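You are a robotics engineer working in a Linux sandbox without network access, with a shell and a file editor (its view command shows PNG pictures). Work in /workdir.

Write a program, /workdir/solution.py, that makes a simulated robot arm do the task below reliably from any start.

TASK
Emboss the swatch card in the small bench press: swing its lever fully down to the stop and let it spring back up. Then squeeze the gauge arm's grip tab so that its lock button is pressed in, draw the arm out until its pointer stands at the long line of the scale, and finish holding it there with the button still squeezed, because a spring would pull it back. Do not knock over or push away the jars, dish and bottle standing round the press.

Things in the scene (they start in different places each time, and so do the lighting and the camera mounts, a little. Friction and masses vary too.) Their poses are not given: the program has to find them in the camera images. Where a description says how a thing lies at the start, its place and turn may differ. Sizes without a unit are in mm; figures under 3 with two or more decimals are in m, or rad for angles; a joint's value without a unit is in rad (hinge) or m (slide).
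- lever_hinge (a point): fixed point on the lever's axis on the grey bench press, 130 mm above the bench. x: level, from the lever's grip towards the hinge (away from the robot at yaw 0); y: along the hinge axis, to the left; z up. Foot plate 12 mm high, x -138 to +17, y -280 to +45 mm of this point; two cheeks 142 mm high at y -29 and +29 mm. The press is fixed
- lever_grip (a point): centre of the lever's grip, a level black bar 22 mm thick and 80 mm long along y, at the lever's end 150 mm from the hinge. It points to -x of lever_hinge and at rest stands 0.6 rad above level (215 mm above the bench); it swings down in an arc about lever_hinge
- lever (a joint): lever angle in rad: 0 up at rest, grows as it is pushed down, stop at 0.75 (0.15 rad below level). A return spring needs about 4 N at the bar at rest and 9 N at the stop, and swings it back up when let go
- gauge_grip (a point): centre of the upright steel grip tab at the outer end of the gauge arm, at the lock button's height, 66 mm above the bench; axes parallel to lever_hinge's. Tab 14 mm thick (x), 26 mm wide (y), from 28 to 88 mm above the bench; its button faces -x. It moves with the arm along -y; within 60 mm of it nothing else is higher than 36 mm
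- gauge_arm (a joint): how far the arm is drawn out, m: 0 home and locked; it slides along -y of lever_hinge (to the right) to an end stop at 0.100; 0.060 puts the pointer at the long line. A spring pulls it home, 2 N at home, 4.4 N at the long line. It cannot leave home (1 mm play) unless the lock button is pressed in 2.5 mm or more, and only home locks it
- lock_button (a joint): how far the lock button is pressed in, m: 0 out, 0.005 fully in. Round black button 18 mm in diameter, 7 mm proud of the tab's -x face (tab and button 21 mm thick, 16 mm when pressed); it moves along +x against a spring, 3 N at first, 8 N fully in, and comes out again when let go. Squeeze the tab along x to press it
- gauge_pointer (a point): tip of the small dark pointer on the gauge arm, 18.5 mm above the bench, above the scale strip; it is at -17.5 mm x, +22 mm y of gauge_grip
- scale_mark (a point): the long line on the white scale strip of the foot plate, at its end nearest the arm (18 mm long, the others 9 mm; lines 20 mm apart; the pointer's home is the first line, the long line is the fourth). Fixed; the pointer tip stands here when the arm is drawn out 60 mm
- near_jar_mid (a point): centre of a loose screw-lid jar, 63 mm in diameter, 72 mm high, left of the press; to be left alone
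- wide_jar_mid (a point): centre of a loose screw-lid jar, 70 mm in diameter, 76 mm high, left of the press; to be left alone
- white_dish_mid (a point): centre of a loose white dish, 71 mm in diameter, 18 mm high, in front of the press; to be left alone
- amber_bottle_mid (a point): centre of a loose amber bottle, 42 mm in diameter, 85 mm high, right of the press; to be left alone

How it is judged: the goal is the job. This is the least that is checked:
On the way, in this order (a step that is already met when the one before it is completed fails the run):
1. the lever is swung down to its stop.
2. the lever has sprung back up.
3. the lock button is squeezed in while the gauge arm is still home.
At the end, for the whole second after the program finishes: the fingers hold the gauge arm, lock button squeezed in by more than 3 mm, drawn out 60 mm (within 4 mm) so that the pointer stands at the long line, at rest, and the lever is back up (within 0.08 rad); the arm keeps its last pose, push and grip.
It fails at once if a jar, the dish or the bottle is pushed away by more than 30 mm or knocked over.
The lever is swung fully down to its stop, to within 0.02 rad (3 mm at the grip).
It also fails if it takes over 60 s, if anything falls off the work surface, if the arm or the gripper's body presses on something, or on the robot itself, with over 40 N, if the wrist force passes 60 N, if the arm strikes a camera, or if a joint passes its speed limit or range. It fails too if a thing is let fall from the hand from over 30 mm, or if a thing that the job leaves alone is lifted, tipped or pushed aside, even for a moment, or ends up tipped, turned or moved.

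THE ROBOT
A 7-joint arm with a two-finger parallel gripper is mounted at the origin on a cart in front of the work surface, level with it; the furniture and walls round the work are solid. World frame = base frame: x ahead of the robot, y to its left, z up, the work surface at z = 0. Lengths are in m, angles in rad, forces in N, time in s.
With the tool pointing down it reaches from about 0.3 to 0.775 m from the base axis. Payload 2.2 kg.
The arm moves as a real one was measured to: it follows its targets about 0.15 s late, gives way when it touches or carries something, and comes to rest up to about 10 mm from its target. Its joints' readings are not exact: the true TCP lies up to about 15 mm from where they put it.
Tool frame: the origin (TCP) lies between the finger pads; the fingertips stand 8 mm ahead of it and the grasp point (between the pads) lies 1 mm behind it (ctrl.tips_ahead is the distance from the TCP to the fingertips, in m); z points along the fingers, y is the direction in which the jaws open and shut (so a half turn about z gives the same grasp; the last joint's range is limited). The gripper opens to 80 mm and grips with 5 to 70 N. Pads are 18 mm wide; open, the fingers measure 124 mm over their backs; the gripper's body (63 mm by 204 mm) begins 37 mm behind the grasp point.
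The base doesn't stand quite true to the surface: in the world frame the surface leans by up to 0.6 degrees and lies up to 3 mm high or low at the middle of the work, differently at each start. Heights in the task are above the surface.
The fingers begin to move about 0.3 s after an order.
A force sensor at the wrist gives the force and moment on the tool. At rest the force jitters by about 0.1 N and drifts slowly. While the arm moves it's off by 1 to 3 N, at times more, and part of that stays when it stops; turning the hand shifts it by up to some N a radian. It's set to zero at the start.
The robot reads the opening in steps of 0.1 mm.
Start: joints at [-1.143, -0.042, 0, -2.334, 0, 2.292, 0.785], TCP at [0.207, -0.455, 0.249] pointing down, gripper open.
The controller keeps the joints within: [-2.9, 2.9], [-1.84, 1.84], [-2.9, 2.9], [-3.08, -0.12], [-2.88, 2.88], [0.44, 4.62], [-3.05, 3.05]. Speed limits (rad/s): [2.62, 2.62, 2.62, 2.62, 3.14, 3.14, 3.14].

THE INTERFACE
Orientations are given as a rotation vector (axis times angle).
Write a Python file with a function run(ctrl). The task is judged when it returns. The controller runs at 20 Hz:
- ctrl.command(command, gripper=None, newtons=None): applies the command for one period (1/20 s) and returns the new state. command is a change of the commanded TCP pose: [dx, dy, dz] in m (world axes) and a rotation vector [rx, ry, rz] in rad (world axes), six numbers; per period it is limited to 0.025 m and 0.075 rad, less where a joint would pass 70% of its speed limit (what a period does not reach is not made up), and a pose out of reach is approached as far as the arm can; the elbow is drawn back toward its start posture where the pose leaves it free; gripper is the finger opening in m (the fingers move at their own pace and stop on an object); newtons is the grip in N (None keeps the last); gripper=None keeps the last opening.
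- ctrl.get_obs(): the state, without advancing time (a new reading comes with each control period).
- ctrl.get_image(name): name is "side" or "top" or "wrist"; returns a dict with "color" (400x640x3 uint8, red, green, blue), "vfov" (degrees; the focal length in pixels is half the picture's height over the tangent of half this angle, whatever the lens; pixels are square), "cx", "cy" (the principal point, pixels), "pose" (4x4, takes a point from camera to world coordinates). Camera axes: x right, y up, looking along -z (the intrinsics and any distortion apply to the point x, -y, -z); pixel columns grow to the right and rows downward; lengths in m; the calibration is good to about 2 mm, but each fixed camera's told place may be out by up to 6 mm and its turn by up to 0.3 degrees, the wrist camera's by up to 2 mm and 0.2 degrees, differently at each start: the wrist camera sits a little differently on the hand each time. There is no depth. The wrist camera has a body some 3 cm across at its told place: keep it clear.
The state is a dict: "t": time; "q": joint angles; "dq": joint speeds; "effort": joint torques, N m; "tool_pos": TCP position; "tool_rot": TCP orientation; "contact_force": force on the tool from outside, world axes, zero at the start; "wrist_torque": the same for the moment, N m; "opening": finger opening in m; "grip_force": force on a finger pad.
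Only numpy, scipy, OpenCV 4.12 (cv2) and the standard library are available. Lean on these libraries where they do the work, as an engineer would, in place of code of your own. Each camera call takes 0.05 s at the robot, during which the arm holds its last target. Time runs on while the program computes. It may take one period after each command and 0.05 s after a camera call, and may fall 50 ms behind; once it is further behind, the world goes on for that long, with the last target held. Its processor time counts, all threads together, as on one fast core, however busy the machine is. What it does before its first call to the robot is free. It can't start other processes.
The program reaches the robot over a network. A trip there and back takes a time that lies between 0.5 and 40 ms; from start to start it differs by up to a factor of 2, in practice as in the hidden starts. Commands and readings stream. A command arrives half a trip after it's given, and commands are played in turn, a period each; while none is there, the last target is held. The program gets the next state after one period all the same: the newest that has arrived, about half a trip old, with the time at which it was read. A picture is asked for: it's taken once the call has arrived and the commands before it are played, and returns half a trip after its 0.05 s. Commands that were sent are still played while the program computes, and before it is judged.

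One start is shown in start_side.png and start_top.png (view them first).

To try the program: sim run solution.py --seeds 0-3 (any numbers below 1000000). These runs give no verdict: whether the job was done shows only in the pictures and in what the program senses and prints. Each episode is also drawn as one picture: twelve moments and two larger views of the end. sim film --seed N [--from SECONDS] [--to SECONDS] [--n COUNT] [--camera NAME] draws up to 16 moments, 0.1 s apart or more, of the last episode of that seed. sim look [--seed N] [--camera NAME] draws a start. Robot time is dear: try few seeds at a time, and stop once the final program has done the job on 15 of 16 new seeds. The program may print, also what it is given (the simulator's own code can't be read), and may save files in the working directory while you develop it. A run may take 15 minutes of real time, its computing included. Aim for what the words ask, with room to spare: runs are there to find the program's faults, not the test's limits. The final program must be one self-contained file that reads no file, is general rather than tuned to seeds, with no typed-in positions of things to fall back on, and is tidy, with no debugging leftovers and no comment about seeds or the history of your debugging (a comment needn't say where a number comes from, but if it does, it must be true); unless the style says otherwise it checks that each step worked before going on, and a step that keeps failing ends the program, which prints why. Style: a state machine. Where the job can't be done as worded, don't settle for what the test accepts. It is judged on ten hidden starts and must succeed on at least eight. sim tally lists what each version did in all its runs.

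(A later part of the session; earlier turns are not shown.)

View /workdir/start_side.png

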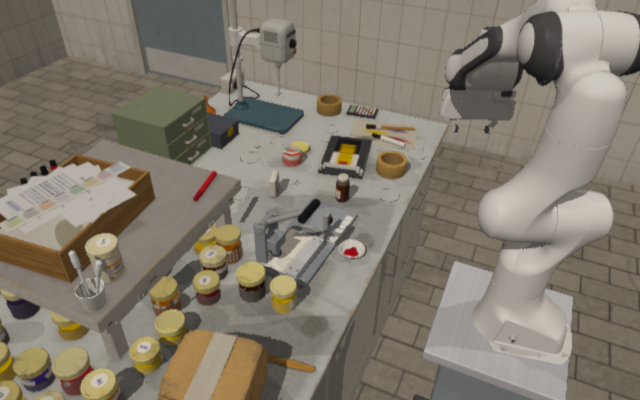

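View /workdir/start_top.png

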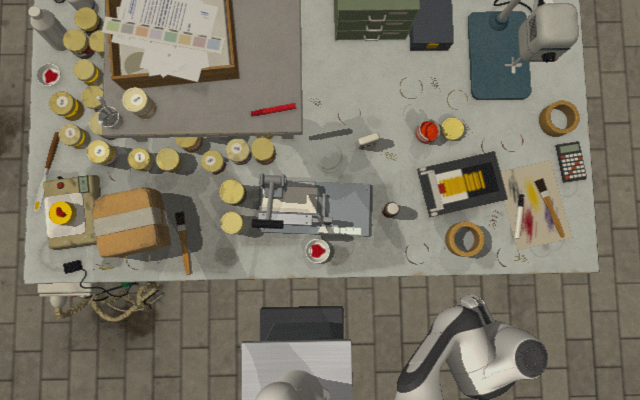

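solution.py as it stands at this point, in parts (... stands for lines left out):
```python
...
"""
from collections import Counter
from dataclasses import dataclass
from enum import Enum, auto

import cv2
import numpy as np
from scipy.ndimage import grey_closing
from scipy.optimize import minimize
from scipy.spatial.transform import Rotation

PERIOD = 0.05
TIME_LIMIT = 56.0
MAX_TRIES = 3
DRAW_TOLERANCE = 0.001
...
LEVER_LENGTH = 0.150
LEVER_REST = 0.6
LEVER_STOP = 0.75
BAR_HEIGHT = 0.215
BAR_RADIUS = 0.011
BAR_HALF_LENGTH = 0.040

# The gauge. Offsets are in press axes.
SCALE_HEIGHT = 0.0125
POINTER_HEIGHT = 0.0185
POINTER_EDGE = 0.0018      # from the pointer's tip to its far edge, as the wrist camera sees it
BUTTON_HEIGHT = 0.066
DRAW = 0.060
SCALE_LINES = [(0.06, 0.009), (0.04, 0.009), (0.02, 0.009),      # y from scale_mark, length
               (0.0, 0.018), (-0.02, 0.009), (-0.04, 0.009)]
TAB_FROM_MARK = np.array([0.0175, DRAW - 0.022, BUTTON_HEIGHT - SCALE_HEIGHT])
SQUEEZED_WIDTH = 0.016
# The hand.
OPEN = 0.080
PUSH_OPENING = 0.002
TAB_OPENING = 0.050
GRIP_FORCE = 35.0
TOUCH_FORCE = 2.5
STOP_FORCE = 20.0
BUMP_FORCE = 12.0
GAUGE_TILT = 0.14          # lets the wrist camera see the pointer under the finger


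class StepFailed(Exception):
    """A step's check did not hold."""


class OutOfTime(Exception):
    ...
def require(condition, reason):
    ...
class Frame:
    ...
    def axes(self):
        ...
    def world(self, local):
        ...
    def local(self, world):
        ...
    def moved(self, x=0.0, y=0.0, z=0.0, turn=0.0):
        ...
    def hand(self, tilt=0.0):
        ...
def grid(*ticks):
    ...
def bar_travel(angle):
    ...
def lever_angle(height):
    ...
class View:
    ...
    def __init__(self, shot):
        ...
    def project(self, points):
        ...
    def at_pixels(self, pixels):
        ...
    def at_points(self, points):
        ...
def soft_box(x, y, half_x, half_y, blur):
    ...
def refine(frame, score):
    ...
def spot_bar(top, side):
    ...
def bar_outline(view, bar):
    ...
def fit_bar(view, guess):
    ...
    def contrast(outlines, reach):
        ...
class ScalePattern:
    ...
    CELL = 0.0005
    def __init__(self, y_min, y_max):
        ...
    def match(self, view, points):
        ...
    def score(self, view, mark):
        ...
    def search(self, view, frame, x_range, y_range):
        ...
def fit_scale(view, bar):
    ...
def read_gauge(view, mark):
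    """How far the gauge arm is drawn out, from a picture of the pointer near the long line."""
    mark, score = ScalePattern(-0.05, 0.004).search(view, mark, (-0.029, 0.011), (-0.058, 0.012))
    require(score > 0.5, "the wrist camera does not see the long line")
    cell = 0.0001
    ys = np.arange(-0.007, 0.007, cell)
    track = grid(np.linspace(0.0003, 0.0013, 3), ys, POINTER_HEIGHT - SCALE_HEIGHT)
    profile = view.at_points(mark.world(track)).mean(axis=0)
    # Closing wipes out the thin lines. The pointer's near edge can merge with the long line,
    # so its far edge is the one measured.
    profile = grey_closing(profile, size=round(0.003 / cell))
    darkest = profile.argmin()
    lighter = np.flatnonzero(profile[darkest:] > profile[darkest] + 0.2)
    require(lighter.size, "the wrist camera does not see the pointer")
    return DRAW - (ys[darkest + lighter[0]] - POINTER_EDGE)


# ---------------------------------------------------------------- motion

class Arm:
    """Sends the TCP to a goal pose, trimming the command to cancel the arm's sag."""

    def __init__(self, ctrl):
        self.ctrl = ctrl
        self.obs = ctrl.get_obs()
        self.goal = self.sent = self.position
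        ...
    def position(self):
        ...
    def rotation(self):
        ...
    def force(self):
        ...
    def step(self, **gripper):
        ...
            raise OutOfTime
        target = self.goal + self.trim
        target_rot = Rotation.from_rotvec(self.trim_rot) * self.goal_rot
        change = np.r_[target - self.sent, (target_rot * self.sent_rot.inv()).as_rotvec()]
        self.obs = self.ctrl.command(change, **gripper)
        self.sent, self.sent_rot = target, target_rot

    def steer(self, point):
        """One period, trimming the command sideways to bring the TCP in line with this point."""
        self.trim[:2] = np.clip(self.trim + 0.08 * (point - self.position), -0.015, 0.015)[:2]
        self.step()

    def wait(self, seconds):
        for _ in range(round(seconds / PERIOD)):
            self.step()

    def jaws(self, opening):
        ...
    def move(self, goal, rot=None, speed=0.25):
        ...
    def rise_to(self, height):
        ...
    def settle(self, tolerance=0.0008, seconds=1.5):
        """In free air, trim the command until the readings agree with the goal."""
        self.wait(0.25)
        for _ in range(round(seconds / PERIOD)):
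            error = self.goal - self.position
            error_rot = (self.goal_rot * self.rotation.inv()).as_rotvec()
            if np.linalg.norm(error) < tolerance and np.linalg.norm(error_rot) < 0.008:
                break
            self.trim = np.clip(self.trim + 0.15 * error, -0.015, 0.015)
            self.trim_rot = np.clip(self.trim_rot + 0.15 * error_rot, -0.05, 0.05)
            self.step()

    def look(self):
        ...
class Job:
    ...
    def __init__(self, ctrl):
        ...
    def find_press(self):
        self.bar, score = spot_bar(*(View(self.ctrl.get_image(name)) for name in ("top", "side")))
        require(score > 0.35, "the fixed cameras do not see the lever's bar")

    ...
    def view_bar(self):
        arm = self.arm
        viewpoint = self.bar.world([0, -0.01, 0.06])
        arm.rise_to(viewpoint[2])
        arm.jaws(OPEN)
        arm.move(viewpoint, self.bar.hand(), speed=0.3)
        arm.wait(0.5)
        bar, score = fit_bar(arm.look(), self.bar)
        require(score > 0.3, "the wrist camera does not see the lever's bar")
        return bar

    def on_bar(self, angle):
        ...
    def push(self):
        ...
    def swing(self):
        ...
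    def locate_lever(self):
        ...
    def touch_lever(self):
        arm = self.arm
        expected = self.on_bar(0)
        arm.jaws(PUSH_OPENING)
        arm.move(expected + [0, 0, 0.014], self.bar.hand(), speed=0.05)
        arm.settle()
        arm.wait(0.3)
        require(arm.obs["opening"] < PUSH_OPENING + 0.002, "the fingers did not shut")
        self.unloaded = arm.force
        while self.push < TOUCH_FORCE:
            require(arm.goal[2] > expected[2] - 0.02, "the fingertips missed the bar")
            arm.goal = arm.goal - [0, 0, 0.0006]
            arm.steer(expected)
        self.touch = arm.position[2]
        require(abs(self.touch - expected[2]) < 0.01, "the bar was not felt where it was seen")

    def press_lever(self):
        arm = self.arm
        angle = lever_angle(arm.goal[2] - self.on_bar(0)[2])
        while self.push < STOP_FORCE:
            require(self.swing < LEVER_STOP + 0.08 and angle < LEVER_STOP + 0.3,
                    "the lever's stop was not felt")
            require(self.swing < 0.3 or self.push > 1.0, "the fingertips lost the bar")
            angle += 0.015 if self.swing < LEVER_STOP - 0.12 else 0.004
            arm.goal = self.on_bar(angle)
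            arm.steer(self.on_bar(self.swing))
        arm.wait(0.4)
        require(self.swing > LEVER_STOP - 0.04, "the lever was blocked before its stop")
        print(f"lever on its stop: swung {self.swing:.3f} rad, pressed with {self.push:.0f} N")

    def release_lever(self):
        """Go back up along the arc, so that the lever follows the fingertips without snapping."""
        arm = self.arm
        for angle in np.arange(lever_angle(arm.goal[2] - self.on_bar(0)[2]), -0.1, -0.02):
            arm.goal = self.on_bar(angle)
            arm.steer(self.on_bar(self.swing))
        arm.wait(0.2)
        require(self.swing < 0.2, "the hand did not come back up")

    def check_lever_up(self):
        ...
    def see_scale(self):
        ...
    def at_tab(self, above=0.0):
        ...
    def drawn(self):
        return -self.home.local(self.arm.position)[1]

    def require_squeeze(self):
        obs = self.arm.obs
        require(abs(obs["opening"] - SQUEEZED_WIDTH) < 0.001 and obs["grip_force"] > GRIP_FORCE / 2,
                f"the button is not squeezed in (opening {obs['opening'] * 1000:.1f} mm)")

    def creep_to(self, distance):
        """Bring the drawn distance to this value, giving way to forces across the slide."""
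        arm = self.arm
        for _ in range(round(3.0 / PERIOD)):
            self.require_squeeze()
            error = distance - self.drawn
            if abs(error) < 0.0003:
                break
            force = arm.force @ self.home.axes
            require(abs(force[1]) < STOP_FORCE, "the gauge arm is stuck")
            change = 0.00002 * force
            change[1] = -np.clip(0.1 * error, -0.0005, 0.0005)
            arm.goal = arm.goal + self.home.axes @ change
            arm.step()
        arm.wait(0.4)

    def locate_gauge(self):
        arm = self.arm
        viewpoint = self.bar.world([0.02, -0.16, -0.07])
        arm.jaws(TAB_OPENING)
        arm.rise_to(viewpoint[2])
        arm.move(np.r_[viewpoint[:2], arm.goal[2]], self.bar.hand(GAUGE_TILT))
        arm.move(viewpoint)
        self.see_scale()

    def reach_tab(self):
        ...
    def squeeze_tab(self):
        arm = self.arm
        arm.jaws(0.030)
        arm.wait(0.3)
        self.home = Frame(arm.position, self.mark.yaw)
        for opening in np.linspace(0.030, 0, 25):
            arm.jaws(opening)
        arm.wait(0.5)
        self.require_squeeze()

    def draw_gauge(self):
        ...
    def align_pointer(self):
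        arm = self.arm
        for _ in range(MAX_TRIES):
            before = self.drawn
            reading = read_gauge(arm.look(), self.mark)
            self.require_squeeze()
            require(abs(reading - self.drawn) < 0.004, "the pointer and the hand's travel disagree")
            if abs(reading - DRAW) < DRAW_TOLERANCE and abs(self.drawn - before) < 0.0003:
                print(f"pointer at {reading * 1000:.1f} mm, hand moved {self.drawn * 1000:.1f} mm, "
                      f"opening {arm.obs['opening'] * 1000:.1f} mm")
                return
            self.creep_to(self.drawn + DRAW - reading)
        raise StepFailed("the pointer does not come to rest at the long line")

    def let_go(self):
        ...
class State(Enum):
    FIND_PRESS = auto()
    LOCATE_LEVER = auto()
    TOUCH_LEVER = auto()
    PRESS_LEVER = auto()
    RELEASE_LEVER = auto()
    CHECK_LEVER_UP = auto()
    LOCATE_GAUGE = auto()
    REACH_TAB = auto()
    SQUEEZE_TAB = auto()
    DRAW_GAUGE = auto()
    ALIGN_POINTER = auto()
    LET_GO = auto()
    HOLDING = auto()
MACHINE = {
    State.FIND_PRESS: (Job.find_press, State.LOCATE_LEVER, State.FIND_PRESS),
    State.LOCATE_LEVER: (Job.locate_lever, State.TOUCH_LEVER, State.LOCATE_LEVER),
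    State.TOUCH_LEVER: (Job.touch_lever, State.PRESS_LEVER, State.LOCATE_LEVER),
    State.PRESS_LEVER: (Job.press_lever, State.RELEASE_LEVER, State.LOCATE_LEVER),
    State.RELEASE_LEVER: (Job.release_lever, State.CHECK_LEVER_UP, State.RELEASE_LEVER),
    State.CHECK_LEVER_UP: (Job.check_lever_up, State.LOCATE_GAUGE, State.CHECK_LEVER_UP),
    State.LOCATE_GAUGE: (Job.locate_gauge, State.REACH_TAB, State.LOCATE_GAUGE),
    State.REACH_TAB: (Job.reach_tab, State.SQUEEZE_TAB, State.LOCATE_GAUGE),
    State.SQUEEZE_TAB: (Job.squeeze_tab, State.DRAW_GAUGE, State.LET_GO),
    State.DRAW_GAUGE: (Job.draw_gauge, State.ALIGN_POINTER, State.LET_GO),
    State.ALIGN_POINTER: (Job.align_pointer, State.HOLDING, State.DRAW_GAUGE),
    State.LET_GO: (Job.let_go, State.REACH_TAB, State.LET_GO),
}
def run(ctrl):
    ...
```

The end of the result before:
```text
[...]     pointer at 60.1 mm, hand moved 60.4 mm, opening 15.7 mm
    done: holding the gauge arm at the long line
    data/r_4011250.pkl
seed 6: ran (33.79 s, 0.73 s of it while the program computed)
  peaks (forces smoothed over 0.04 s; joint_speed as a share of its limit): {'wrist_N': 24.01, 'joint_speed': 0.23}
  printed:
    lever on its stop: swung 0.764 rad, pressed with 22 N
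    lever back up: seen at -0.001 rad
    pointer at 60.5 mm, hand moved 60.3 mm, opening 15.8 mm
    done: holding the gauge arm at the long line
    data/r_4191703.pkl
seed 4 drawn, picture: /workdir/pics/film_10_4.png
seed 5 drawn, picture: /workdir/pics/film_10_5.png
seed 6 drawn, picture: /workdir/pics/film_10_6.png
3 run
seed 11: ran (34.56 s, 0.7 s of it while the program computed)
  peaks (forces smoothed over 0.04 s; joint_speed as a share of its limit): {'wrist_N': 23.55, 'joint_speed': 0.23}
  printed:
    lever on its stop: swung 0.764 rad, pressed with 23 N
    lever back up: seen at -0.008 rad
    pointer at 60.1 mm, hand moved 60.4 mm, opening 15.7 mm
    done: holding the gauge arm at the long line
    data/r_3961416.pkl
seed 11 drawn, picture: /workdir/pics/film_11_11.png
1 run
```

```bash
cd /workdir; cat > t5.py <<'E'
from solution import *
import pickle,glob,sys
np.set_printoptions(precision=1,suppress=True,linewidth=200)
out=[]
for f in sorted(glob.glob('data/r_*')):
    log,im=pickle.load(open(f,'rb'));V=[View(i[1]) for i in im]
    g,s0=spot_bar(V[0],V[1]);b,s1=fit_bar(V[2],g)
    u=V[0].project(g.origin).astype(int);V[0].brightness[u[1]-14:u[1]+14,u[0]-24:u[0]+24]=5
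    print(f,'spot',s0,'runner-up',spot_bar(V[0],V[1])[1],'bar',s1,g.local(b.origin)*1e3,[round(float(fit_scale(v,b)[1]),2) for v in V[4:7]],'qmax',np.abs([l['q'] for l in log]).max(0))
    out.append(np.vstack([cv2.resize(i[1]['color'][190:350,280:420,::-1],None,fx=3,fy=3,interpolation=cv2.INTER_CUBIC) for i in (im[6],im[-1])]))
cv2.imwrite('z.png',np.hstack(out))
for i,l in enumerate(log):
    if i%6==0 and (7<l['t']<16 or l['t']>27): print('%.2f'%l['t'],b.local(l['tool_pos'])*1e3,l['contact_force']@b.axes,'%.1f'%(l['opening']*1e3))
E
python3 t5.py; sim film --seed 11 --from 8 --to 17 --n 6 --camera side;  sim film --seed 11 --from 8 --to 17 --n 9 --camera wrist
```

View /workdir/z.png

```text
data/r_3961416.pkl spot 0.9188406 runner-up 0.30331737 bar 0.6556017994880676 [ 9.3  2.2 -5.8] [0.92, 0.94, 0.94] qmax [1.1 0.5 0.5 2.7 0.3 2.8 2.4]
data/r_4011250.pkl spot 0.9464692 runner-up 0.3537378 bar 0.7063542008399963 [ 3.3 -2.1 -2.1] [0.94, 0.93, 0.96] qmax [1.1 0.4 0.5 2.6 0.3 2.7 2.5]
data/r_4191703.pkl spot 0.6863271 runner-up 0.23745368 bar 0.7579027414321899 [ 1.7 -0.1  3.4] [0.95, 0.96, 0.96] qmax [1.1 0.4 0.5 2.8 0.2 2.7 2.2]
data/r_4349337.pkl spot 1.0021256 runner-up 0.278388 bar 0.6024975180625916 [ 3.8 -4.6  1.2] [0.96, 0.95, 0.97] qmax [1.1 0.5 0.5 2.8 0.2 2.7 2. ]
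7.17 [ 4.1 -0.  27.5] [-0.   0.   0.1] 2.0
7.47 [ 4.2 -0.1 26.2] [-2.9  0.7  5.5] 2.1
7.78 [-1.2  0.1 18.7] [-2.5  0.3  6.7] 2.1
8.07 [-8.7  0.3  6.4] [-2.5  0.9  5.8] 2.1
8.38 [-14.7   0.4  -5.8] [-2.4  2.2  6.1] 2.1
8.68 [-19.7   0.6 -18.2] [-1.2  1.5  6.3] 2.0
8.97 [-23.5   0.8 -31. ] [-0.1  2.1  6.5] 2.0
9.28 [-26.2   0.9 -43.9] [-0.1  2.2  7.2] 2.0
9.57 [-27.8   1.  -56.9] [-0.2  3.4  8.2] 2.0
9.88 [-28.3   1.  -69.6] [-0.9  4.1  8.1] 2.0
10.18 [-28.2   1.  -74.5] [-0.6  4.7  8.3] 2.0
10.47 [-28.1   1.  -77.2] [-0.4  5.1  8.1] 2.0
10.78 [-27.9   1.  -80.8] [-0.1  5.3  8.2] 2.0
11.07 [-27.7   1.  -82.1] [-1.8  7.1 14. ] 2.0
11.38 [-27.7   1.  -82.3] [-3.   8.1 17.5] 2.0
11.68 [-27.8   1.1 -82.6] [-3.9  8.6 20.9] 2.0
11.97 [-27.8   1.1 -82.7] [-4.2  8.9 22. ] 2.0
12.28 [-27.8   1.  -82.7] [-4.1  9.3 22. ] 2.0
12.57 [-27.5   0.6 -81.2] [-2.5  8.2  7.7] 2.0
12.88 [-27.7  -0.8 -67. ] [-2.3  7.9  7.8] 2.0
13.18 [-26.2  -0.9 -47.3] [-2.2  7.4  6.3] 2.0
13.47 [-22.4  -1.4 -29.8] [-3.   6.2  6.9] 2.0
13.78 [-16.5  -2.  -12.4] [-4.2  5.8  6.2] 2.1
14.07 [-8.8 -2.2  4.5] [-2.6  5.5  6.3] 2.1
14.38 [ 1.1 -2.4 20.4] [-4.4  3.6  7.2] 2.1
14.68 [ 7.2 -3.  28.2] [0.  0.3 0.1] 2.0
14.97 [12.5 -4.9 42.6] [ 0.4  0.3 -0.3] 2.0
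15.28 [ 9.1 -7.4 55.3] [ 0.  -0.5  0.6] 3.1
15.57 [  1.3 -13.9  53.3] [-0.   0.3 -0. ] 31.0
15.88 [  0.9 -13.8  53.9] [-0.  -0.   0.2] 61.0
27.01 [  23.8 -159.5 -143.9] [ 5.1 -2.9 -7.2] 15.7
27.31 [  23.8 -159.5 -143.9] [ 5.  -3.  -7.1] 15.7
27.61 [  23.8 -159.5 -143.9] [ 5.  -2.9 -7.8] 15.7
27.91 [  23.7 -159.6 -143.9] [ 6.4 -2.1 -8. ] 15.7
28.21 [  23.8 -159.9 -143.8] [ 5.4  2.7 -7.1] 15.7
28.51 [  23.6 -167.5 -143.8] [ 4.5  2.9 -6.8] 15.7
28.81 [  23.5 -178.4 -143.7] [ 4.6  3.5 -5.8] 15.7
29.11 [  23.2 -189.2 -143.6] [ 3.9  3.8 -4.8] 15.7
29.41 [  23.  -198.8 -143.6] [ 3.3  3.8 -4.3] 15.7
29.71 [  22.8 -205.8 -143.5] [ 2.9  3.8 -4.2] 15.7
30.01 [  22.8 -209.  -143.5] [ 2.1  3.9 -3.7] 15.7
30.31 [  22.7 -209.4 -143.5] [ 2.1  4.3 -4.2] 15.7
30.61 [  22.7 -212.3 -143.5] [ 2.1  4.4 -3.3] 15.7
30.91 [  22.6 -215.2 -143.5] [ 1.6  4.8 -3.1] 15.7
31.21 [  22.6 -218.  -143.5] [ 1.4  4.5 -2.5] 15.7
31.51 [  22.5 -219.4 -143.5] [ 0.9  4.7 -1.9] 15.7
31.81 [  22.5 -219.8 -143.5] [ 0.9  4.8 -1.9] 15.7
32.11 [  22.5 -219.8 -143.5] [ 0.9  4.5 -2.1] 15.7
32.41 [  22.5 -219.9 -143.5] [ 1.3  4.6 -1.9] 15.7
picture: /workdir/pics/part_0_11.png
picture: /workdir/pics/part_1_11.png
```

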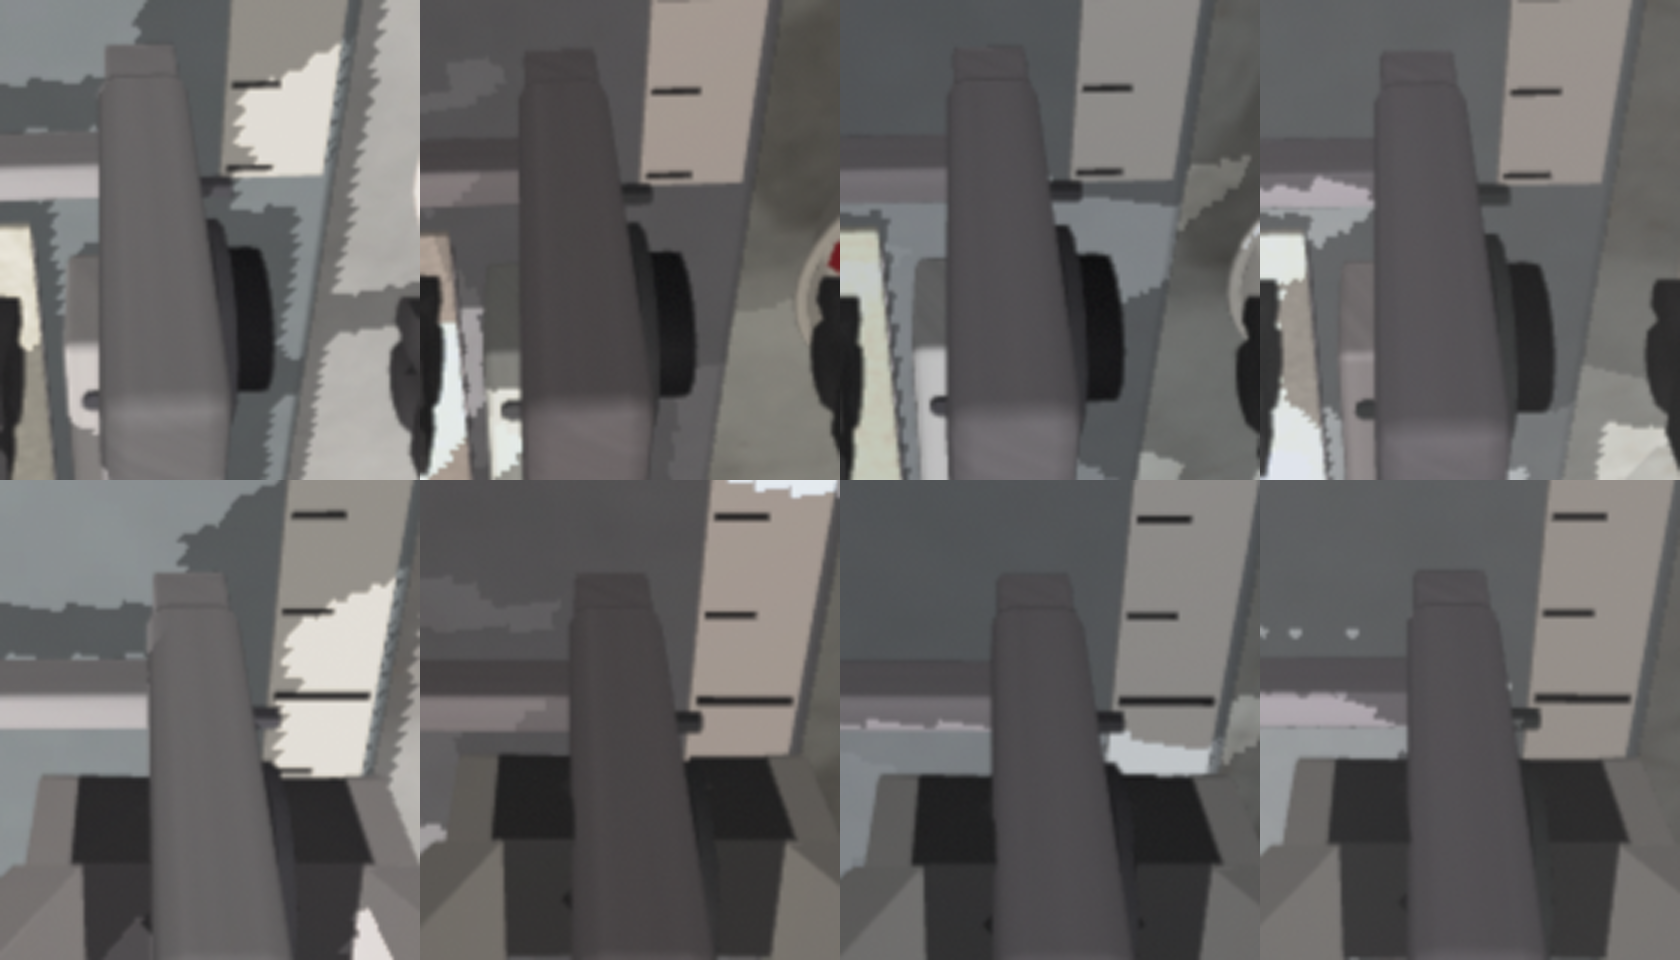

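```bash
cd /workdir; python3 - <<'E'
s=open('solution.py').read()
def rep(a,b,n=1):
    global s
    assert s.count(a)==n,a
    s=s.replace(a,b)
rep('''    def steer(self, point):
        """One period, trimming the command sideways to bring the TCP in line with this point."""
        self.trim[:2] = np.clip(self.trim + 0.08 * (point - self.position), -0.015, 0.015)[:2]
''','''    def steer(self, point, frame):
        """One period, trimming the command along the frame's x to line the TCP up with a point."""
        axis = frame.axes[:, 0]
        error = (point - self.position) @ axis
        self.trim = np.clip(self.trim + 0.08 * error * axis, -MAX_TRIM, MAX_TRIM)
''')
rep('0.15 * error, -0.015, 0.015)','0.15 * error, -MAX_TRIM, MAX_TRIM)')
rep('BUMP_FORCE = 12.0\n','BUMP_FORCE = 12.0\nMAX_TRIM = 0.015\n')
rep('arm.steer(expected)','arm.steer(expected, self.bar)')
rep('arm.steer(self.on_bar(self.swing))','arm.steer(self.on_bar(self.swing), self.bar)',2)
rep('[0, 0, 0.014], self.bar.hand(), speed=0.05)','[0, 0, 0.022], self.bar.hand(), speed=0.03)')
rep('''        arm.wait(0.3)
        require(arm.obs["opening"] < PUSH''','''        arm.wait(0.4)
        require(arm.obs["opening"] < PUSH''')
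rep('expected[2]) < 0.01,','expected[2]) < 0.015,')
rep('abs(reading - self.drawn) < 0.004, "the pointer and the hand\'s travel disagree"','abs(reading - self.drawn) < 0.0025, "the pointer and the hand\'s travel differ"')
rep('score > 0.35','score > 0.4')
open('solution.py','w').write(s)
E
sim run solution.py --seeds 100-103
```

View /workdir/pics/part_1_11.png

```text
seed 100: ran (35.58 s, 0.42 s of it while the program computed)
  peaks (forces smoothed over 0.04 s; joint_speed as a share of its limit): {'wrist_N': 22.63, 'joint_speed': 0.27}
  printed:
    lever on its stop: swung 0.761 rad, pressed with 22 N
    lever back up: seen at -0.012 rad
    pointer at 60.3 mm, hand moved 60.3 mm, opening 15.8 mm
    done: holding the gauge arm at the long line
seed 101: ran (35.02 s, 0.43 s of it while the program computed)
  peaks (forces smoothed over 0.04 s; joint_speed as a share of its limit): {'wrist_N': 22.61, 'joint_speed': 0.26}
  printed:
    lever on its stop: swung 0.766 rad, pressed with 22 N
    lever back up: seen at -0.009 rad
    pointer at 60.0 mm, hand moved 60.2 mm, opening 15.7 mm
    done: holding the gauge arm at the long line
seed 102: ran (35.03 s, 0.46 s of it while the program computed)
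  peaks (forces smoothed over 0.04 s; joint_speed as a share of its limit): {'wrist_N': 22.93, 'joint_speed': 0.27}
  printed:
    lever on its stop: swung 0.763 rad, pressed with 22 N
    lever back up: seen at -0.008 rad
    pointer at 60.4 mm, hand moved 60.3 mm, opening 15.7 mm
    done: holding the gauge arm at the long line
seed 103: ran (34.31 s, 0.45 s of it while the program computed)
  peaks (forces smoothed over 0.04 s; joint_speed as a share of its limit): {'wrist_N': 22.08, 'joint_speed': 0.24}
  printed:
    lever on its stop: swung 0.764 rad, pressed with 22 N
    lever back up: seen at -0.001 rad
    pointer at 60.1 mm, hand moved 60.1 mm, opening 15.7 mm
    done: holding the gauge arm at the long line
seed 100 drawn, picture: /workdir/pics/film_15_100.png
seed 101 drawn, picture: /workdir/pics/film_15_101.png
seed 102 drawn, picture: /workdir/pics/film_15_102.png
seed 103 drawn, picture: /workdir/pics/film_15_103.png
4 run
```

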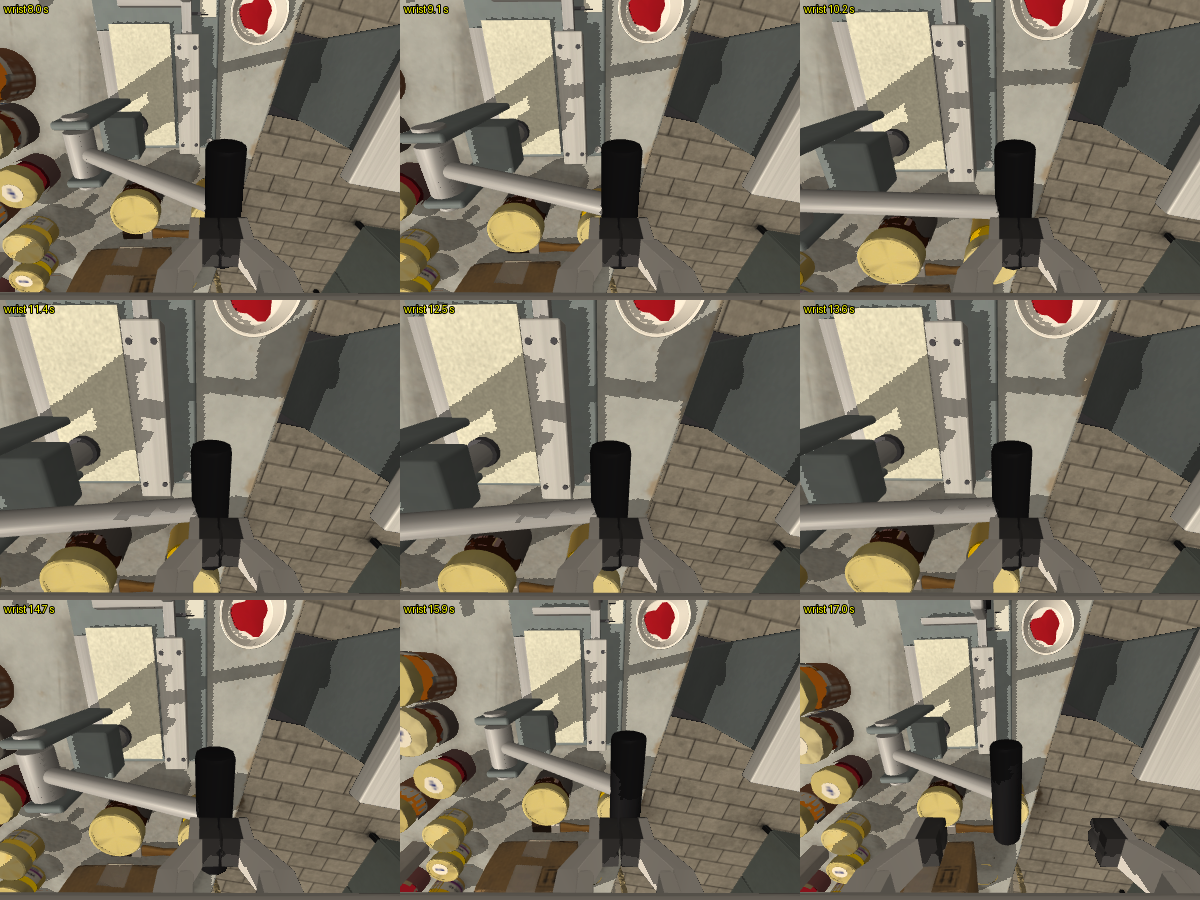

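```bash
cd /workdir; sim run solution.py --seeds 104-109 | grep -v drawn
```

```text
seed 104: ran (35.5 s, 0.52 s of it while the program computed)
  peaks (forces smoothed over 0.04 s; joint_speed as a share of its limit): {'wrist_N': 22.59, 'joint_speed': 0.3}
  printed:
    lever on its stop: swung 0.759 rad, pressed with 22 N
    lever back up: seen at -0.006 rad
    pointer at 59.6 mm, hand moved 60.0 mm, opening 15.7 mm
    done: holding the gauge arm at the long line
seed 105: ran (37.37 s, 0.5 s of it while the program computed)
  peaks (forces smoothed over 0.04 s; joint_speed as a share of its limit): {'wrist_N': 23.19, 'joint_speed': 0.27}
  printed:
    lever on its stop: swung 0.761 rad, pressed with 22 N
    lever back up: seen at -0.003 rad
    ALIGN_POINTER failed, trying again: the wrist camera does not see the pointer
    ALIGN_POINTER failed, trying again: the wrist camera does not see the pointer
    giving up, ALIGN_POINTER failed 3 times: the wrist camera does not see the pointer
seed 106: ran (35.38 s, 0.48 s of it while the program computed)
  peaks (forces smoothed over 0.04 s; joint_speed as a share of its limit): {'wrist_N': 22.46, 'joint_speed': 0.2}
  printed:
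    lever on its stop: swung 0.767 rad, pressed with 22 N
    lever back up: seen at -0.005 rad
    pointer at 60.2 mm, hand moved 60.1 mm, opening 15.7 mm
    done: holding the gauge arm at the long line
seed 107: ran (35.01 s, 0.46 s of it while the program computed)
  peaks (forces smoothed over 0.04 s; joint_speed as a share of its limit): {'wrist_N': 22.55, 'joint_speed': 0.29}
  printed:
    lever on its stop: swung 0.762 rad, pressed with 22 N
    lever back up: seen at -0.009 rad
    pointer at 60.0 mm, hand moved 60.4 mm, opening 15.7 mm
    done: holding the gauge arm at the long line
seed 108: ran (35.02 s, 0.45 s of it while the program computed)
  peaks (forces smoothed over 0.04 s; joint_speed as a share of its limit): {'wrist_N': 22.74, 'joint_speed': 0.26}
  printed:
    lever on its stop: swung 0.765 rad, pressed with 23 N
    lever back up: seen at -0.006 rad
    pointer at 59.9 mm, hand moved 60.1 mm, opening 15.7 mm
    done: holding the gauge arm at the long line
seed 109: ran (47.39 s, 0.62 s of it while the program computed)
  peaks (forces smoothed over 0.04 s; joint_speed as a share of its limit): {'wrist_N': 22.72, 'joint_speed': 0.31}
  printed:
    lever on its stop: swung 0.764 rad, pressed with 23 N
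    lever back up: seen at -0.009 rad
    DRAW_GAUGE failed, trying again: the hand met an obstacle
    pointer at 59.8 mm, hand moved 60.0 mm, opening 15.7 mm
    done: holding the gauge arm at the long line
6 run
```

```bash
cd /workdir; sim film --seed 109 --from 27 --to 33 --n 9 --camera wrist; mkdir -p keep; mv data/r_* keep/; cat solution.py wrap.txt > dev.py; sim run dev.py --seeds 105; sim run dev.py --seeds 109; cat > t6.py <<'E'
from solution import *
import pickle,glob,sys,os
np.set_printoptions(precision=1,suppress=True,linewidth=200)
out=[]
for f in sorted(glob.glob('data/r_*'),key=os.path.getmtime):
    log,im=pickle.load(open(f,'rb'));V=[View(i[1]) for i in im]
    g,s0=spot_bar(V[0],V[1]);b,s1=fit_bar(V[2],g);m,_=fit_scale(V[6],b)
    print(b,[fit_scale(v,b)[0].yaw for v in V[4:7]],[(b.local(fit_scale(v,b)[0].origin)*1e3,fit_scale(v,b)[1]) for v in V[4:7]])
    out.append(np.vstack([cv2.resize(i[1]['color'][190:330,280:420,::-1],None,fx=5,fy=5,interpolation=cv2.INTER_CUBIC) for i in (im[6],im[-1])]))
cv2.imwrite('z.png',np.hstack(out))
for i,l in enumerate(log):
    if i%3==0 and (25<l['t']<34): print('%.2f'%l['t'],m.local(l['tool_pos'])*1e3,l['contact_force']@b.axes,l['wrist_torque']@b.axes,'%.1f'%(l['opening']*1e3))
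E
python3 t6.py
```

View /workdir/z.png

```text
picture: /workdir/pics/part_2_109.png
seed 105: ran (39.38 s, 0.74 s of it while the program computed)
  peaks (forces smoothed over 0.04 s; joint_speed as a share of its limit): {'wrist_N': 23.24, 'joint_speed': 0.27}
  printed:
    lever on its stop: swung 0.761 rad, pressed with 22 N
    lever back up: seen at -0.003 rad
    ALIGN_POINTER failed, trying again: the wrist camera does not see the pointer
    ALIGN_POINTER failed, trying again: the wrist camera does not see the pointer
    pointer at 60.1 mm, hand moved 61.6 mm, opening 15.7 mm
    done: holding the gauge arm at the long line
    data/r_4180856.pkl
seed 105 drawn, picture: /workdir/pics/film_22_105.png
1 run
seed 109: ran (47.47 s, 0.89 s of it while the program computed)
  peaks (forces smoothed over 0.04 s; joint_speed as a share of its limit): {'wrist_N': 22.72, 'joint_speed': 0.31}
  printed:
    lever on its stop: swung 0.764 rad, pressed with 23 N
    lever back up: seen at -0.009 rad
    DRAW_GAUGE failed, trying again: the hand met an obstacle
    pointer at 59.8 mm, hand moved 60.1 mm, opening 15.7 mm
    done: holding the gauge arm at the long line
    data/r_3979884.pkl
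seed 109 drawn, picture: /workdir/pics/film_23_109.png
1 run
Frame(origin=array([0.5, 0.1, 0.2]), yaw=np.float64(-0.04148664745752183)) [np.float64(-0.03500823321554314), np.float64(-0.038993143901924814), np.float64(-0.03673701130742763)] [(array([   7.9, -196.9, -195.7]), np.float64(0.9547386765480042)), (array([   7.8, -197. , -195.7]), np.float64(0.9696532487869263)), (array([   7.5, -196.4, -196. ]), np.float64(0.9468576312065125))]
Frame(origin=array([0.5, 0.1, 0.2]), yaw=np.float64(-0.29718067640823176)) [np.float64(-0.2972553789878802), np.float64(-0.29668967401084445), np.float64(-0.29685898216610357)] [(array([  10.4, -198.6, -193.6]), np.float64(0.9588990211486816)), (array([  10.2, -198.8, -193.8]), np.float64(0.9627283811569214)), (array([  10.1, -198.3, -193.8]), np.float64(0.9624665975570679))]
25.33 [10.5 38.3 57.9] [0.1 0.2 0.3] [-0.2 -0.1  0. ] 50.0
25.48 [10.5 38.5 57.9] [0.2 0.1 0.5] [-0.2 -0.1  0. ] 50.0
25.63 [10.5 38.9 58. ] [0.1 0.3 0.5] [-0.2 -0.1  0. ] 50.0
25.78 [10.6 39.2 58. ] [0.1 0.5 0.6] [-0.2 -0.1  0. ] 50.0
25.93 [10.6 39.2 58.1] [0.1 0.1 0.6] [-0.2 -0.1  0. ] 50.0
26.08 [12.1 38.9 58. ] [-0.4  0.4  0.8] [-0.2 -0.1  0. ] 50.0
26.23 [14.4 38.6 56. ] [-0.1 -0.1 -0. ] [-0.2 -0.1  0. ] 50.0
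26.38 [15.9 38.4 53.3] [0.3 0.5 0.2] [-0.2 -0.1  0. ] 50.0
26.53 [16.7 38.4 51.8] [-0.  -0.1  0.2] [-0.2 -0.  -0. ] 50.0
26.68 [17.  38.4 51.8] [-0.3  0.2  0.2] [-0.2 -0.   0. ] 49.2
26.83 [17.1 38.4 51.9] [-0.1  0.1  0.1] [-0.2 -0.  -0. ] 36.8
26.98 [17.2 38.5 51.9] [-0.1  0.1  0.4] [-0.2 -0.  -0. ] 30.3
27.13 [17.2 38.6 52. ] [-0.3 -0.   0.2] [-0.2 -0.   0. ] 28.5
27.28 [17.2 38.6 52. ] [-2.6 -0.1  1.4] [-0.3  0.5  0.1] 24.9
27.43 [16.3 38.7 51.5] [-4.   0.2  4.2] [-0.2  0.8  0.2] 21.2
27.58 [17.  38.7 51.5] [ 3.3  1.  -2.9] [-0.2 -0.6 -0. ] 17.6
27.73 [17.8 38.7 51.5] [ 1.7  0.2 -1.5] [-0.3 -0.4  0.1] 15.8
27.88 [17.8 38.7 51.5] [ 1.6  0.3 -1.7] [-0.3 -0.4  0.1] 15.8
28.03 [17.8 38.7 51.5] [ 1.4  0.2 -1.6] [-0.3 -0.4  0.1] 15.8
28.18 [17.8 38.7 51.5] [ 1.5  0.1 -1.3] [-0.3 -0.4  0.1] 15.8
28.33 [17.8 38.7 51.5] [ 1.3  0.3 -1.4] [-0.3 -0.4  0.1] 15.8
28.48 [17.8 38.7 51.5] [ 1.2  0.3 -1.2] [-0.3 -0.4  0. ] 15.8
28.63 [17.8 38.7 51.5] [ 1.   0.4 -1.4] [-0.3 -0.4  0. ] 15.8
28.78 [17.9 38.6 51.5] [ 1.2  1.7 -1.4] [-0.1 -0.4  0. ] 15.8
28.93 [17.9 38.5 51.5] [ 0.9  2.6 -1.3] [ 0.2 -0.3  0.1] 15.8
29.08 [17.9 36.6 51.5] [-4.   2.1  5.5] [0.4 0.7 0.3] 15.8
29.23 [17.9 33.3 51.5] [-6.6  3.5  9.3] [0.6 1.2 0.4] 15.7
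29.38 [17.9 28.7 51.5] [-6.4  3.3  9.4] [0.7 1.3 0.4] 15.7
29.53 [17.8 23.4 51.5] [-6.7  3.4 10.2] [0.7 1.4 0.4] 15.7
29.68 [17.8 18.  51.6] [-7.   3.6 10. ] [0.8 1.5 0.4] 15.7
29.83 [17.7 12.3 51.6] [-6.7  3.1 10.5] [0.9 1.6 0.5] 15.7
29.98 [17.7  6.7 51.6] [-7.8  3.7 11.3] [0.9 1.7 0.5] 15.7
30.13 [17.6  1.6 51.7] [-7.1  3.6 10.9] [0.9 1.7 0.5] 15.7
30.28 [17.6  0.5 51.7] [-6.6  2.9 10.6] [0.8 1.6 0.4] 15.7
30.43 [17.6  3.2 51.7] [-1.9  2.8  1.7] [0.3 0.6 0.1] 15.7
30.58 [17.5  6.9 51.7] [1.3 2.2 0.5] [ 0.1 -0.  -0.2] 15.7
30.73 [17.5 12.4 51.6] [ 1.2  2.  -0.2] [ 0.  -0.1 -0.2] 15.7
30.88 [17.6 19.3 51.6] [ 0.4  1.8 -0.5] [-0.1 -0.2 -0.2] 15.7
31.03 [17.7 26.5 51.5] [ 1.1  1.7 -0.6] [-0.1 -0.3 -0.2] 15.7
31.18 [17.7 32.3 51.5] [0.5 1.8 0. ] [-0.1 -0.3 -0.2] 15.7
31.33 [17.8 36.4 51.4] [ 0.7  1.9 -0.3] [-0.1 -0.3 -0.2] 15.7
31.48 [17.8 38.4 51.4] [1.  1.9 0.2] [-0.1 -0.2 -0.2] 15.7
31.63 [17.8 38.5 51.4] [-0.   0.7  0.6] [-0.3 -0.1 -0.2] 15.7
31.78 [17.2 38.6 51.1] [-5.6  0.3  5.1] [0.  1.2 0.2] 19.8
31.93 [17.  38.6 50.9] [ 0.1 -0.3  0.4] [-0.2 -0.   0. ] 33.9
32.08 [17.  38.6 50.9] [-0.1 -0.1  0.4] [-0.2 -0.  -0. ] 47.8
32.23 [17.  38.6 50.9] [ 0.1 -0.1  0.3] [-0.2 -0.   0. ] 50.0
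32.38 [17.  38.6 50.9] [ 0.1 -0.   0.2] [-0.2 -0.   0. ] 50.0
32.53 [17.  38.6 50.9] [-0.   0.   0.3] [-0.2 -0.   0. ] 50.0
32.68 [17.4 38.6 51.2] [-0.2 -0.2  0.2] [-0.2 -0.   0. ] 50.0
32.83 [20.9 38.7 53.7] [ 0.3 -0.   0.8] [-0.2 -0.   0. ] 50.0
32.98 [25.9 38.6 63.3] [-0.2 -0.3  0.3] [-0.2 -0.   0. ] 50.0
33.13 [28.3 39.5 77.5] [-0.1  0.7  0.4] [-0.2 -0.  -0. ] 50.0
33.28 [27.2 40.1 86.2] [0.3 0.6 1.5] [-0.2  0.  -0. ] 50.0
33.43 [25.1 39.6 86.4] [0.  0.1 0.7] [-0.2  0.   0. ] 50.0
33.58 [23.8 39.  85.7] [ 0.1  0.2 -0. ] [-0.2 -0.  -0. ] 50.0
33.73 [21.3 38.  86.6] [ 0.  -0.3 -0.4] [-0.2 -0.   0. ] 50.0
33.88 [18.7 37.4 90.5] [ 0.7 -0.7  0.8] [-0.2 -0.1 -0. ] 50.0
```

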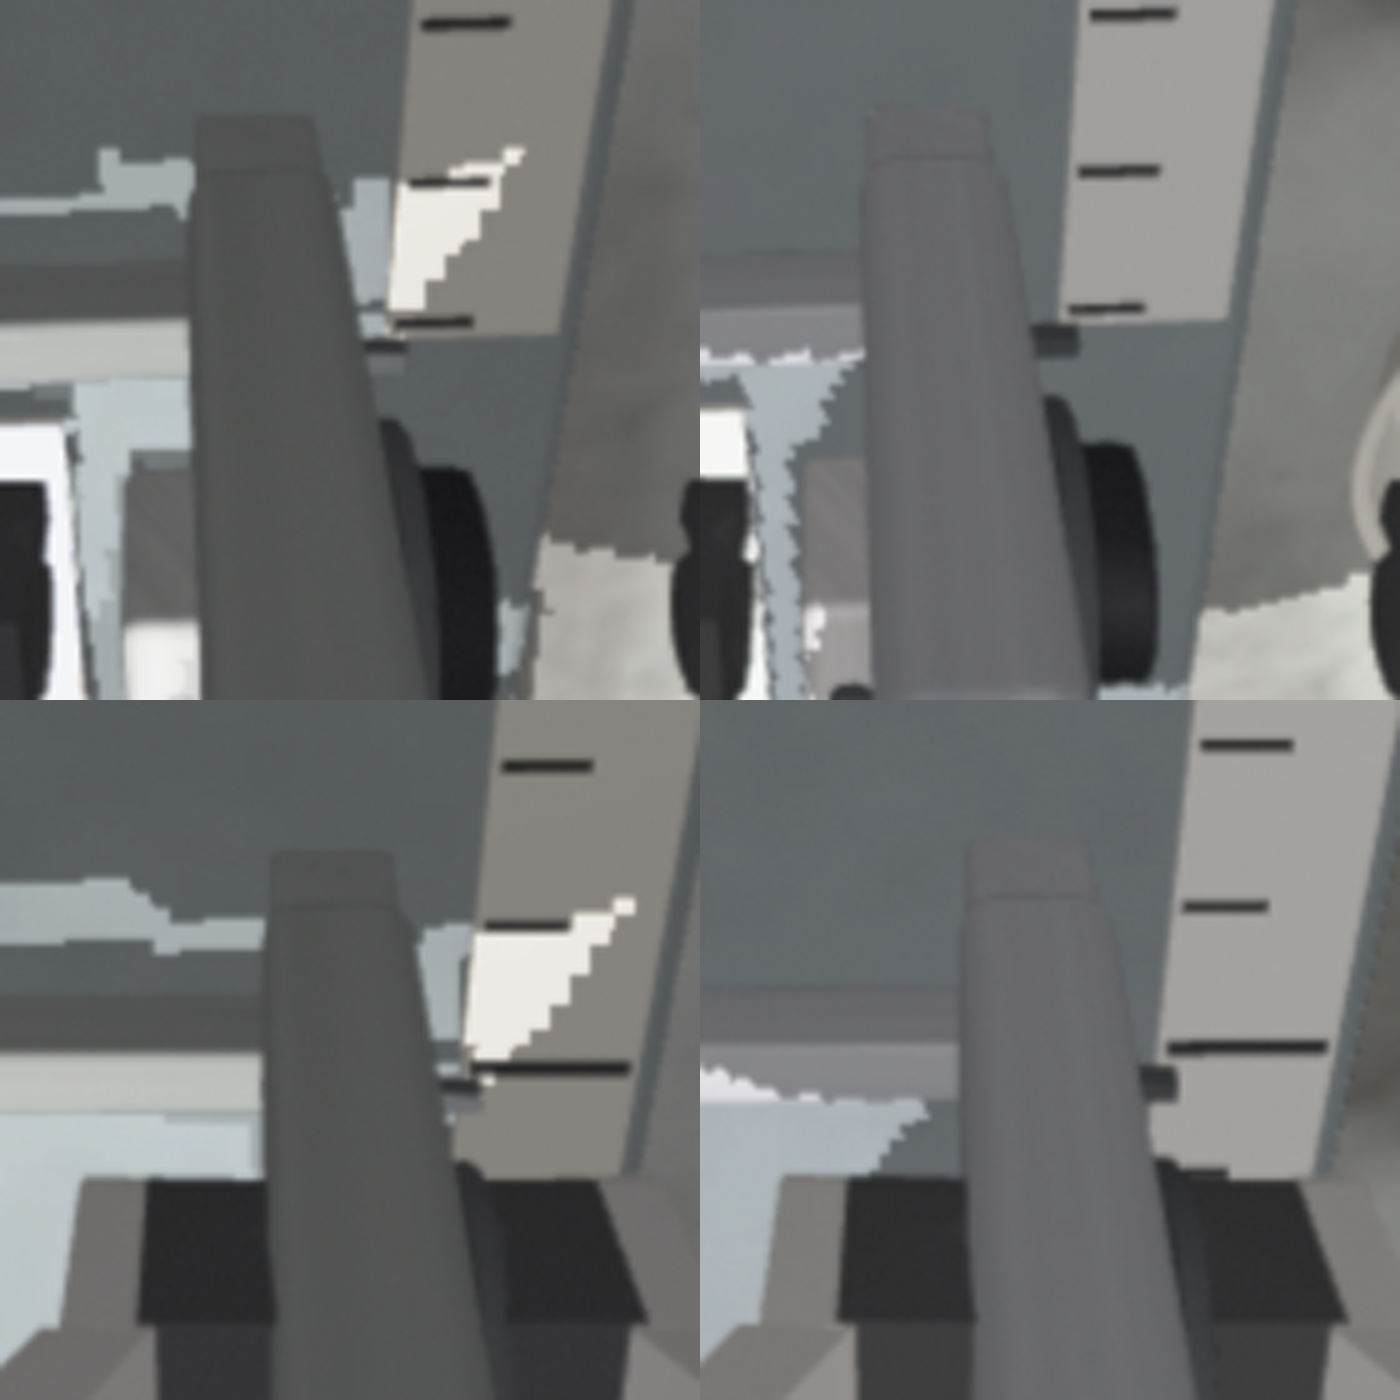

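```bash
cd /workdir; python3 - <<'E'
s=open('solution.py').read()
def rep(a,b,n=1):
    global s
    assert s.count(a)==n,a
    s=s.replace(a,b)
a=s.index('    cell = 0.0001\n');b=s.index('\n\n# ---------------------------------------------------------------- motion')
s=s[:a]+'''    # Scan along y just beside the lines' ends. The pointer's top may catch the light, so the
    # edge of its dark front face is the one measured.
    ys = np.arange(0.004, -0.008, -0.0001)
    track = grid(np.linspace(0.001, 0.002, 3), ys, POINTER_HEIGHT - SCALE_HEIGHT)
    profile = view.at_points(mark.world(track)).mean(axis=0)
    darkest = profile.argmin()
    lighter = np.flatnonzero(profile[darkest:] > profile[darkest] + 0.2)
    require(lighter.size, "the wrist camera does not see the pointer")
    return DRAW - (ys[darkest + lighter[0]] + POINTER_EDGE)
'''+s[b:]
rep("POINTER_EDGE = 0.0018      # from the pointer's tip to its far edge, as the wrist camera sees it","POINTER_EDGE = 0.003       # from the pointer's tip to its near edge, as the wrist camera sees it")
rep('from scipy.ndimage import grey_closing\n','')
a=s.index('    def creep_to');b=s.index('    def locate_gauge')
s=s[:a]+'''    def slide_to(self, distance):
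        """Bring the drawn distance to this value, giving way to forces across the slide."""
        arm = self.arm
        for _ in range(round(6.0 / PERIOD)):
            self.require_squeeze()
            error = distance - self.drawn
            if abs(error) < 0.0004:
                break
            require(np.linalg.norm(arm.force) < STUCK_FORCE, "the gauge arm is stuck")
            change = 0.00003 * (arm.force @ self.home.axes)
            change[1] = -np.clip(0.09 * error, -0.0013, 0.0013)
            arm.goal = arm.goal + self.home.axes @ change
            arm.step()
        arm.wait(0.4)

'''+s[b:]
rep('''        arm = self.arm
        arm.move(arm.goal - (DRAW - self.drawn) * self.home.axes[:, 1], speed=0.04)
        arm.wait(0.2)
''','')
rep('creep_to','slide_to',2)
rep('BUMP_FORCE = 12.0\n','BUMP_FORCE = 12.0\nSTUCK_FORCE = 28.0\n')
open('solution.py','w').write(s)
E
cat > t7.py <<'E'
from solution import *
import pickle,glob
for f in sorted(glob.glob('data/r_*')+glob.glob('keep/r_*')):
    log,im=pickle.load(open(f,'rb'));V=[View(i[1]) for i in im]
    b,_=fit_bar(V[2],spot_bar(V[0],V[1])[0]);r=[]
    for k in range(6,len(V)):
        o=im[k][2]
        if o['opening']>.03: m,_=fit_scale(V[k],b);continue
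        h=[l for l in log if l['t']<o['t'] and l['opening']>.04][-1]
        try: x=round(read_gauge(V[k],m)*1e3,1)
        except StepFailed as e: x=str(e)
        r.append('%s/%.1f'%(x,(m.local(h['tool_pos'])-m.local(o['tool_pos']))[1]*1e3))
    print(f,r)
E
python3 t7.py
```

```text
data/r_3979884.pkl ['59.3/60.1']
data/r_4180856.pkl ['58.8/60.2', '58.9/60.2', '59.1/60.2', '60.6/61.6']
keep/r_3961416.pkl ['59.7/60.4']
keep/r_4011250.pkl ['59.4/60.4']
keep/r_4191703.pkl ['59.6/60.3']
keep/r_4349337.pkl ['60.0/60.2']
```

```bash
cd /workdir; cat > t8.py <<'E'
from solution import *
import pickle,glob
r=[]
for f in sorted(glob.glob('*/r_*')):
    log,im=pickle.load(open(f,'rb'));V=[View(i[1]) for i in im]
    b,_=fit_bar(V[2],spot_bar(V[0],V[1])[0]);m,_=fit_scale(V[6],b)
    h=ScalePattern(.01,.064).search(V[6],m,(-.029,.011),(0,.07))[0]
    ys=np.arange(.004,-.008,-.0001);p=V[6].at_points(h.world(grid(np.linspace(.001,.002,3),ys+.06,.006))).mean(0);d=p.argmin()
    r.append(ys[d+np.flatnonzero(p[d:]>p[d]+.2)[0]]*1e3)
print(np.round(r,1),np.mean(r))
E
python3 t8.py; sed -i 's/^POINTER_EDGE = 0.003       #/POINTER_EDGE = 0.0025      #/' solution.py; grep -n POINTER_EDGE solution.py; sim run solution.py --seeds 109
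```

```text
[-3.2 -3.  -3.4 -2.8 -3.2 -3.4 -3.2 -3.8] -3.2499999999999876
32:POINTER_EDGE = 0.0025      # from the pointer's tip to its near edge, as the wrist camera sees it
251:    return DRAW - (ys[darkest + lighter[0]] + POINTER_EDGE)
seed 109: ran (33.88 s, 0.47 s of it while the program computed)
  peaks (forces smoothed over 0.04 s; joint_speed as a share of its limit): {'wrist_N': 22.72, 'joint_speed': 0.31}
  printed:
    lever on its stop: swung 0.764 rad, pressed with 23 N
    lever back up: seen at -0.009 rad
    pointer at 60.0 mm, hand moved 60.1 mm, opening 15.7 mm
    done: holding the gauge arm at the long line
seed 109 drawn, picture: /workdir/pics/film_24_109.png
1 run
```

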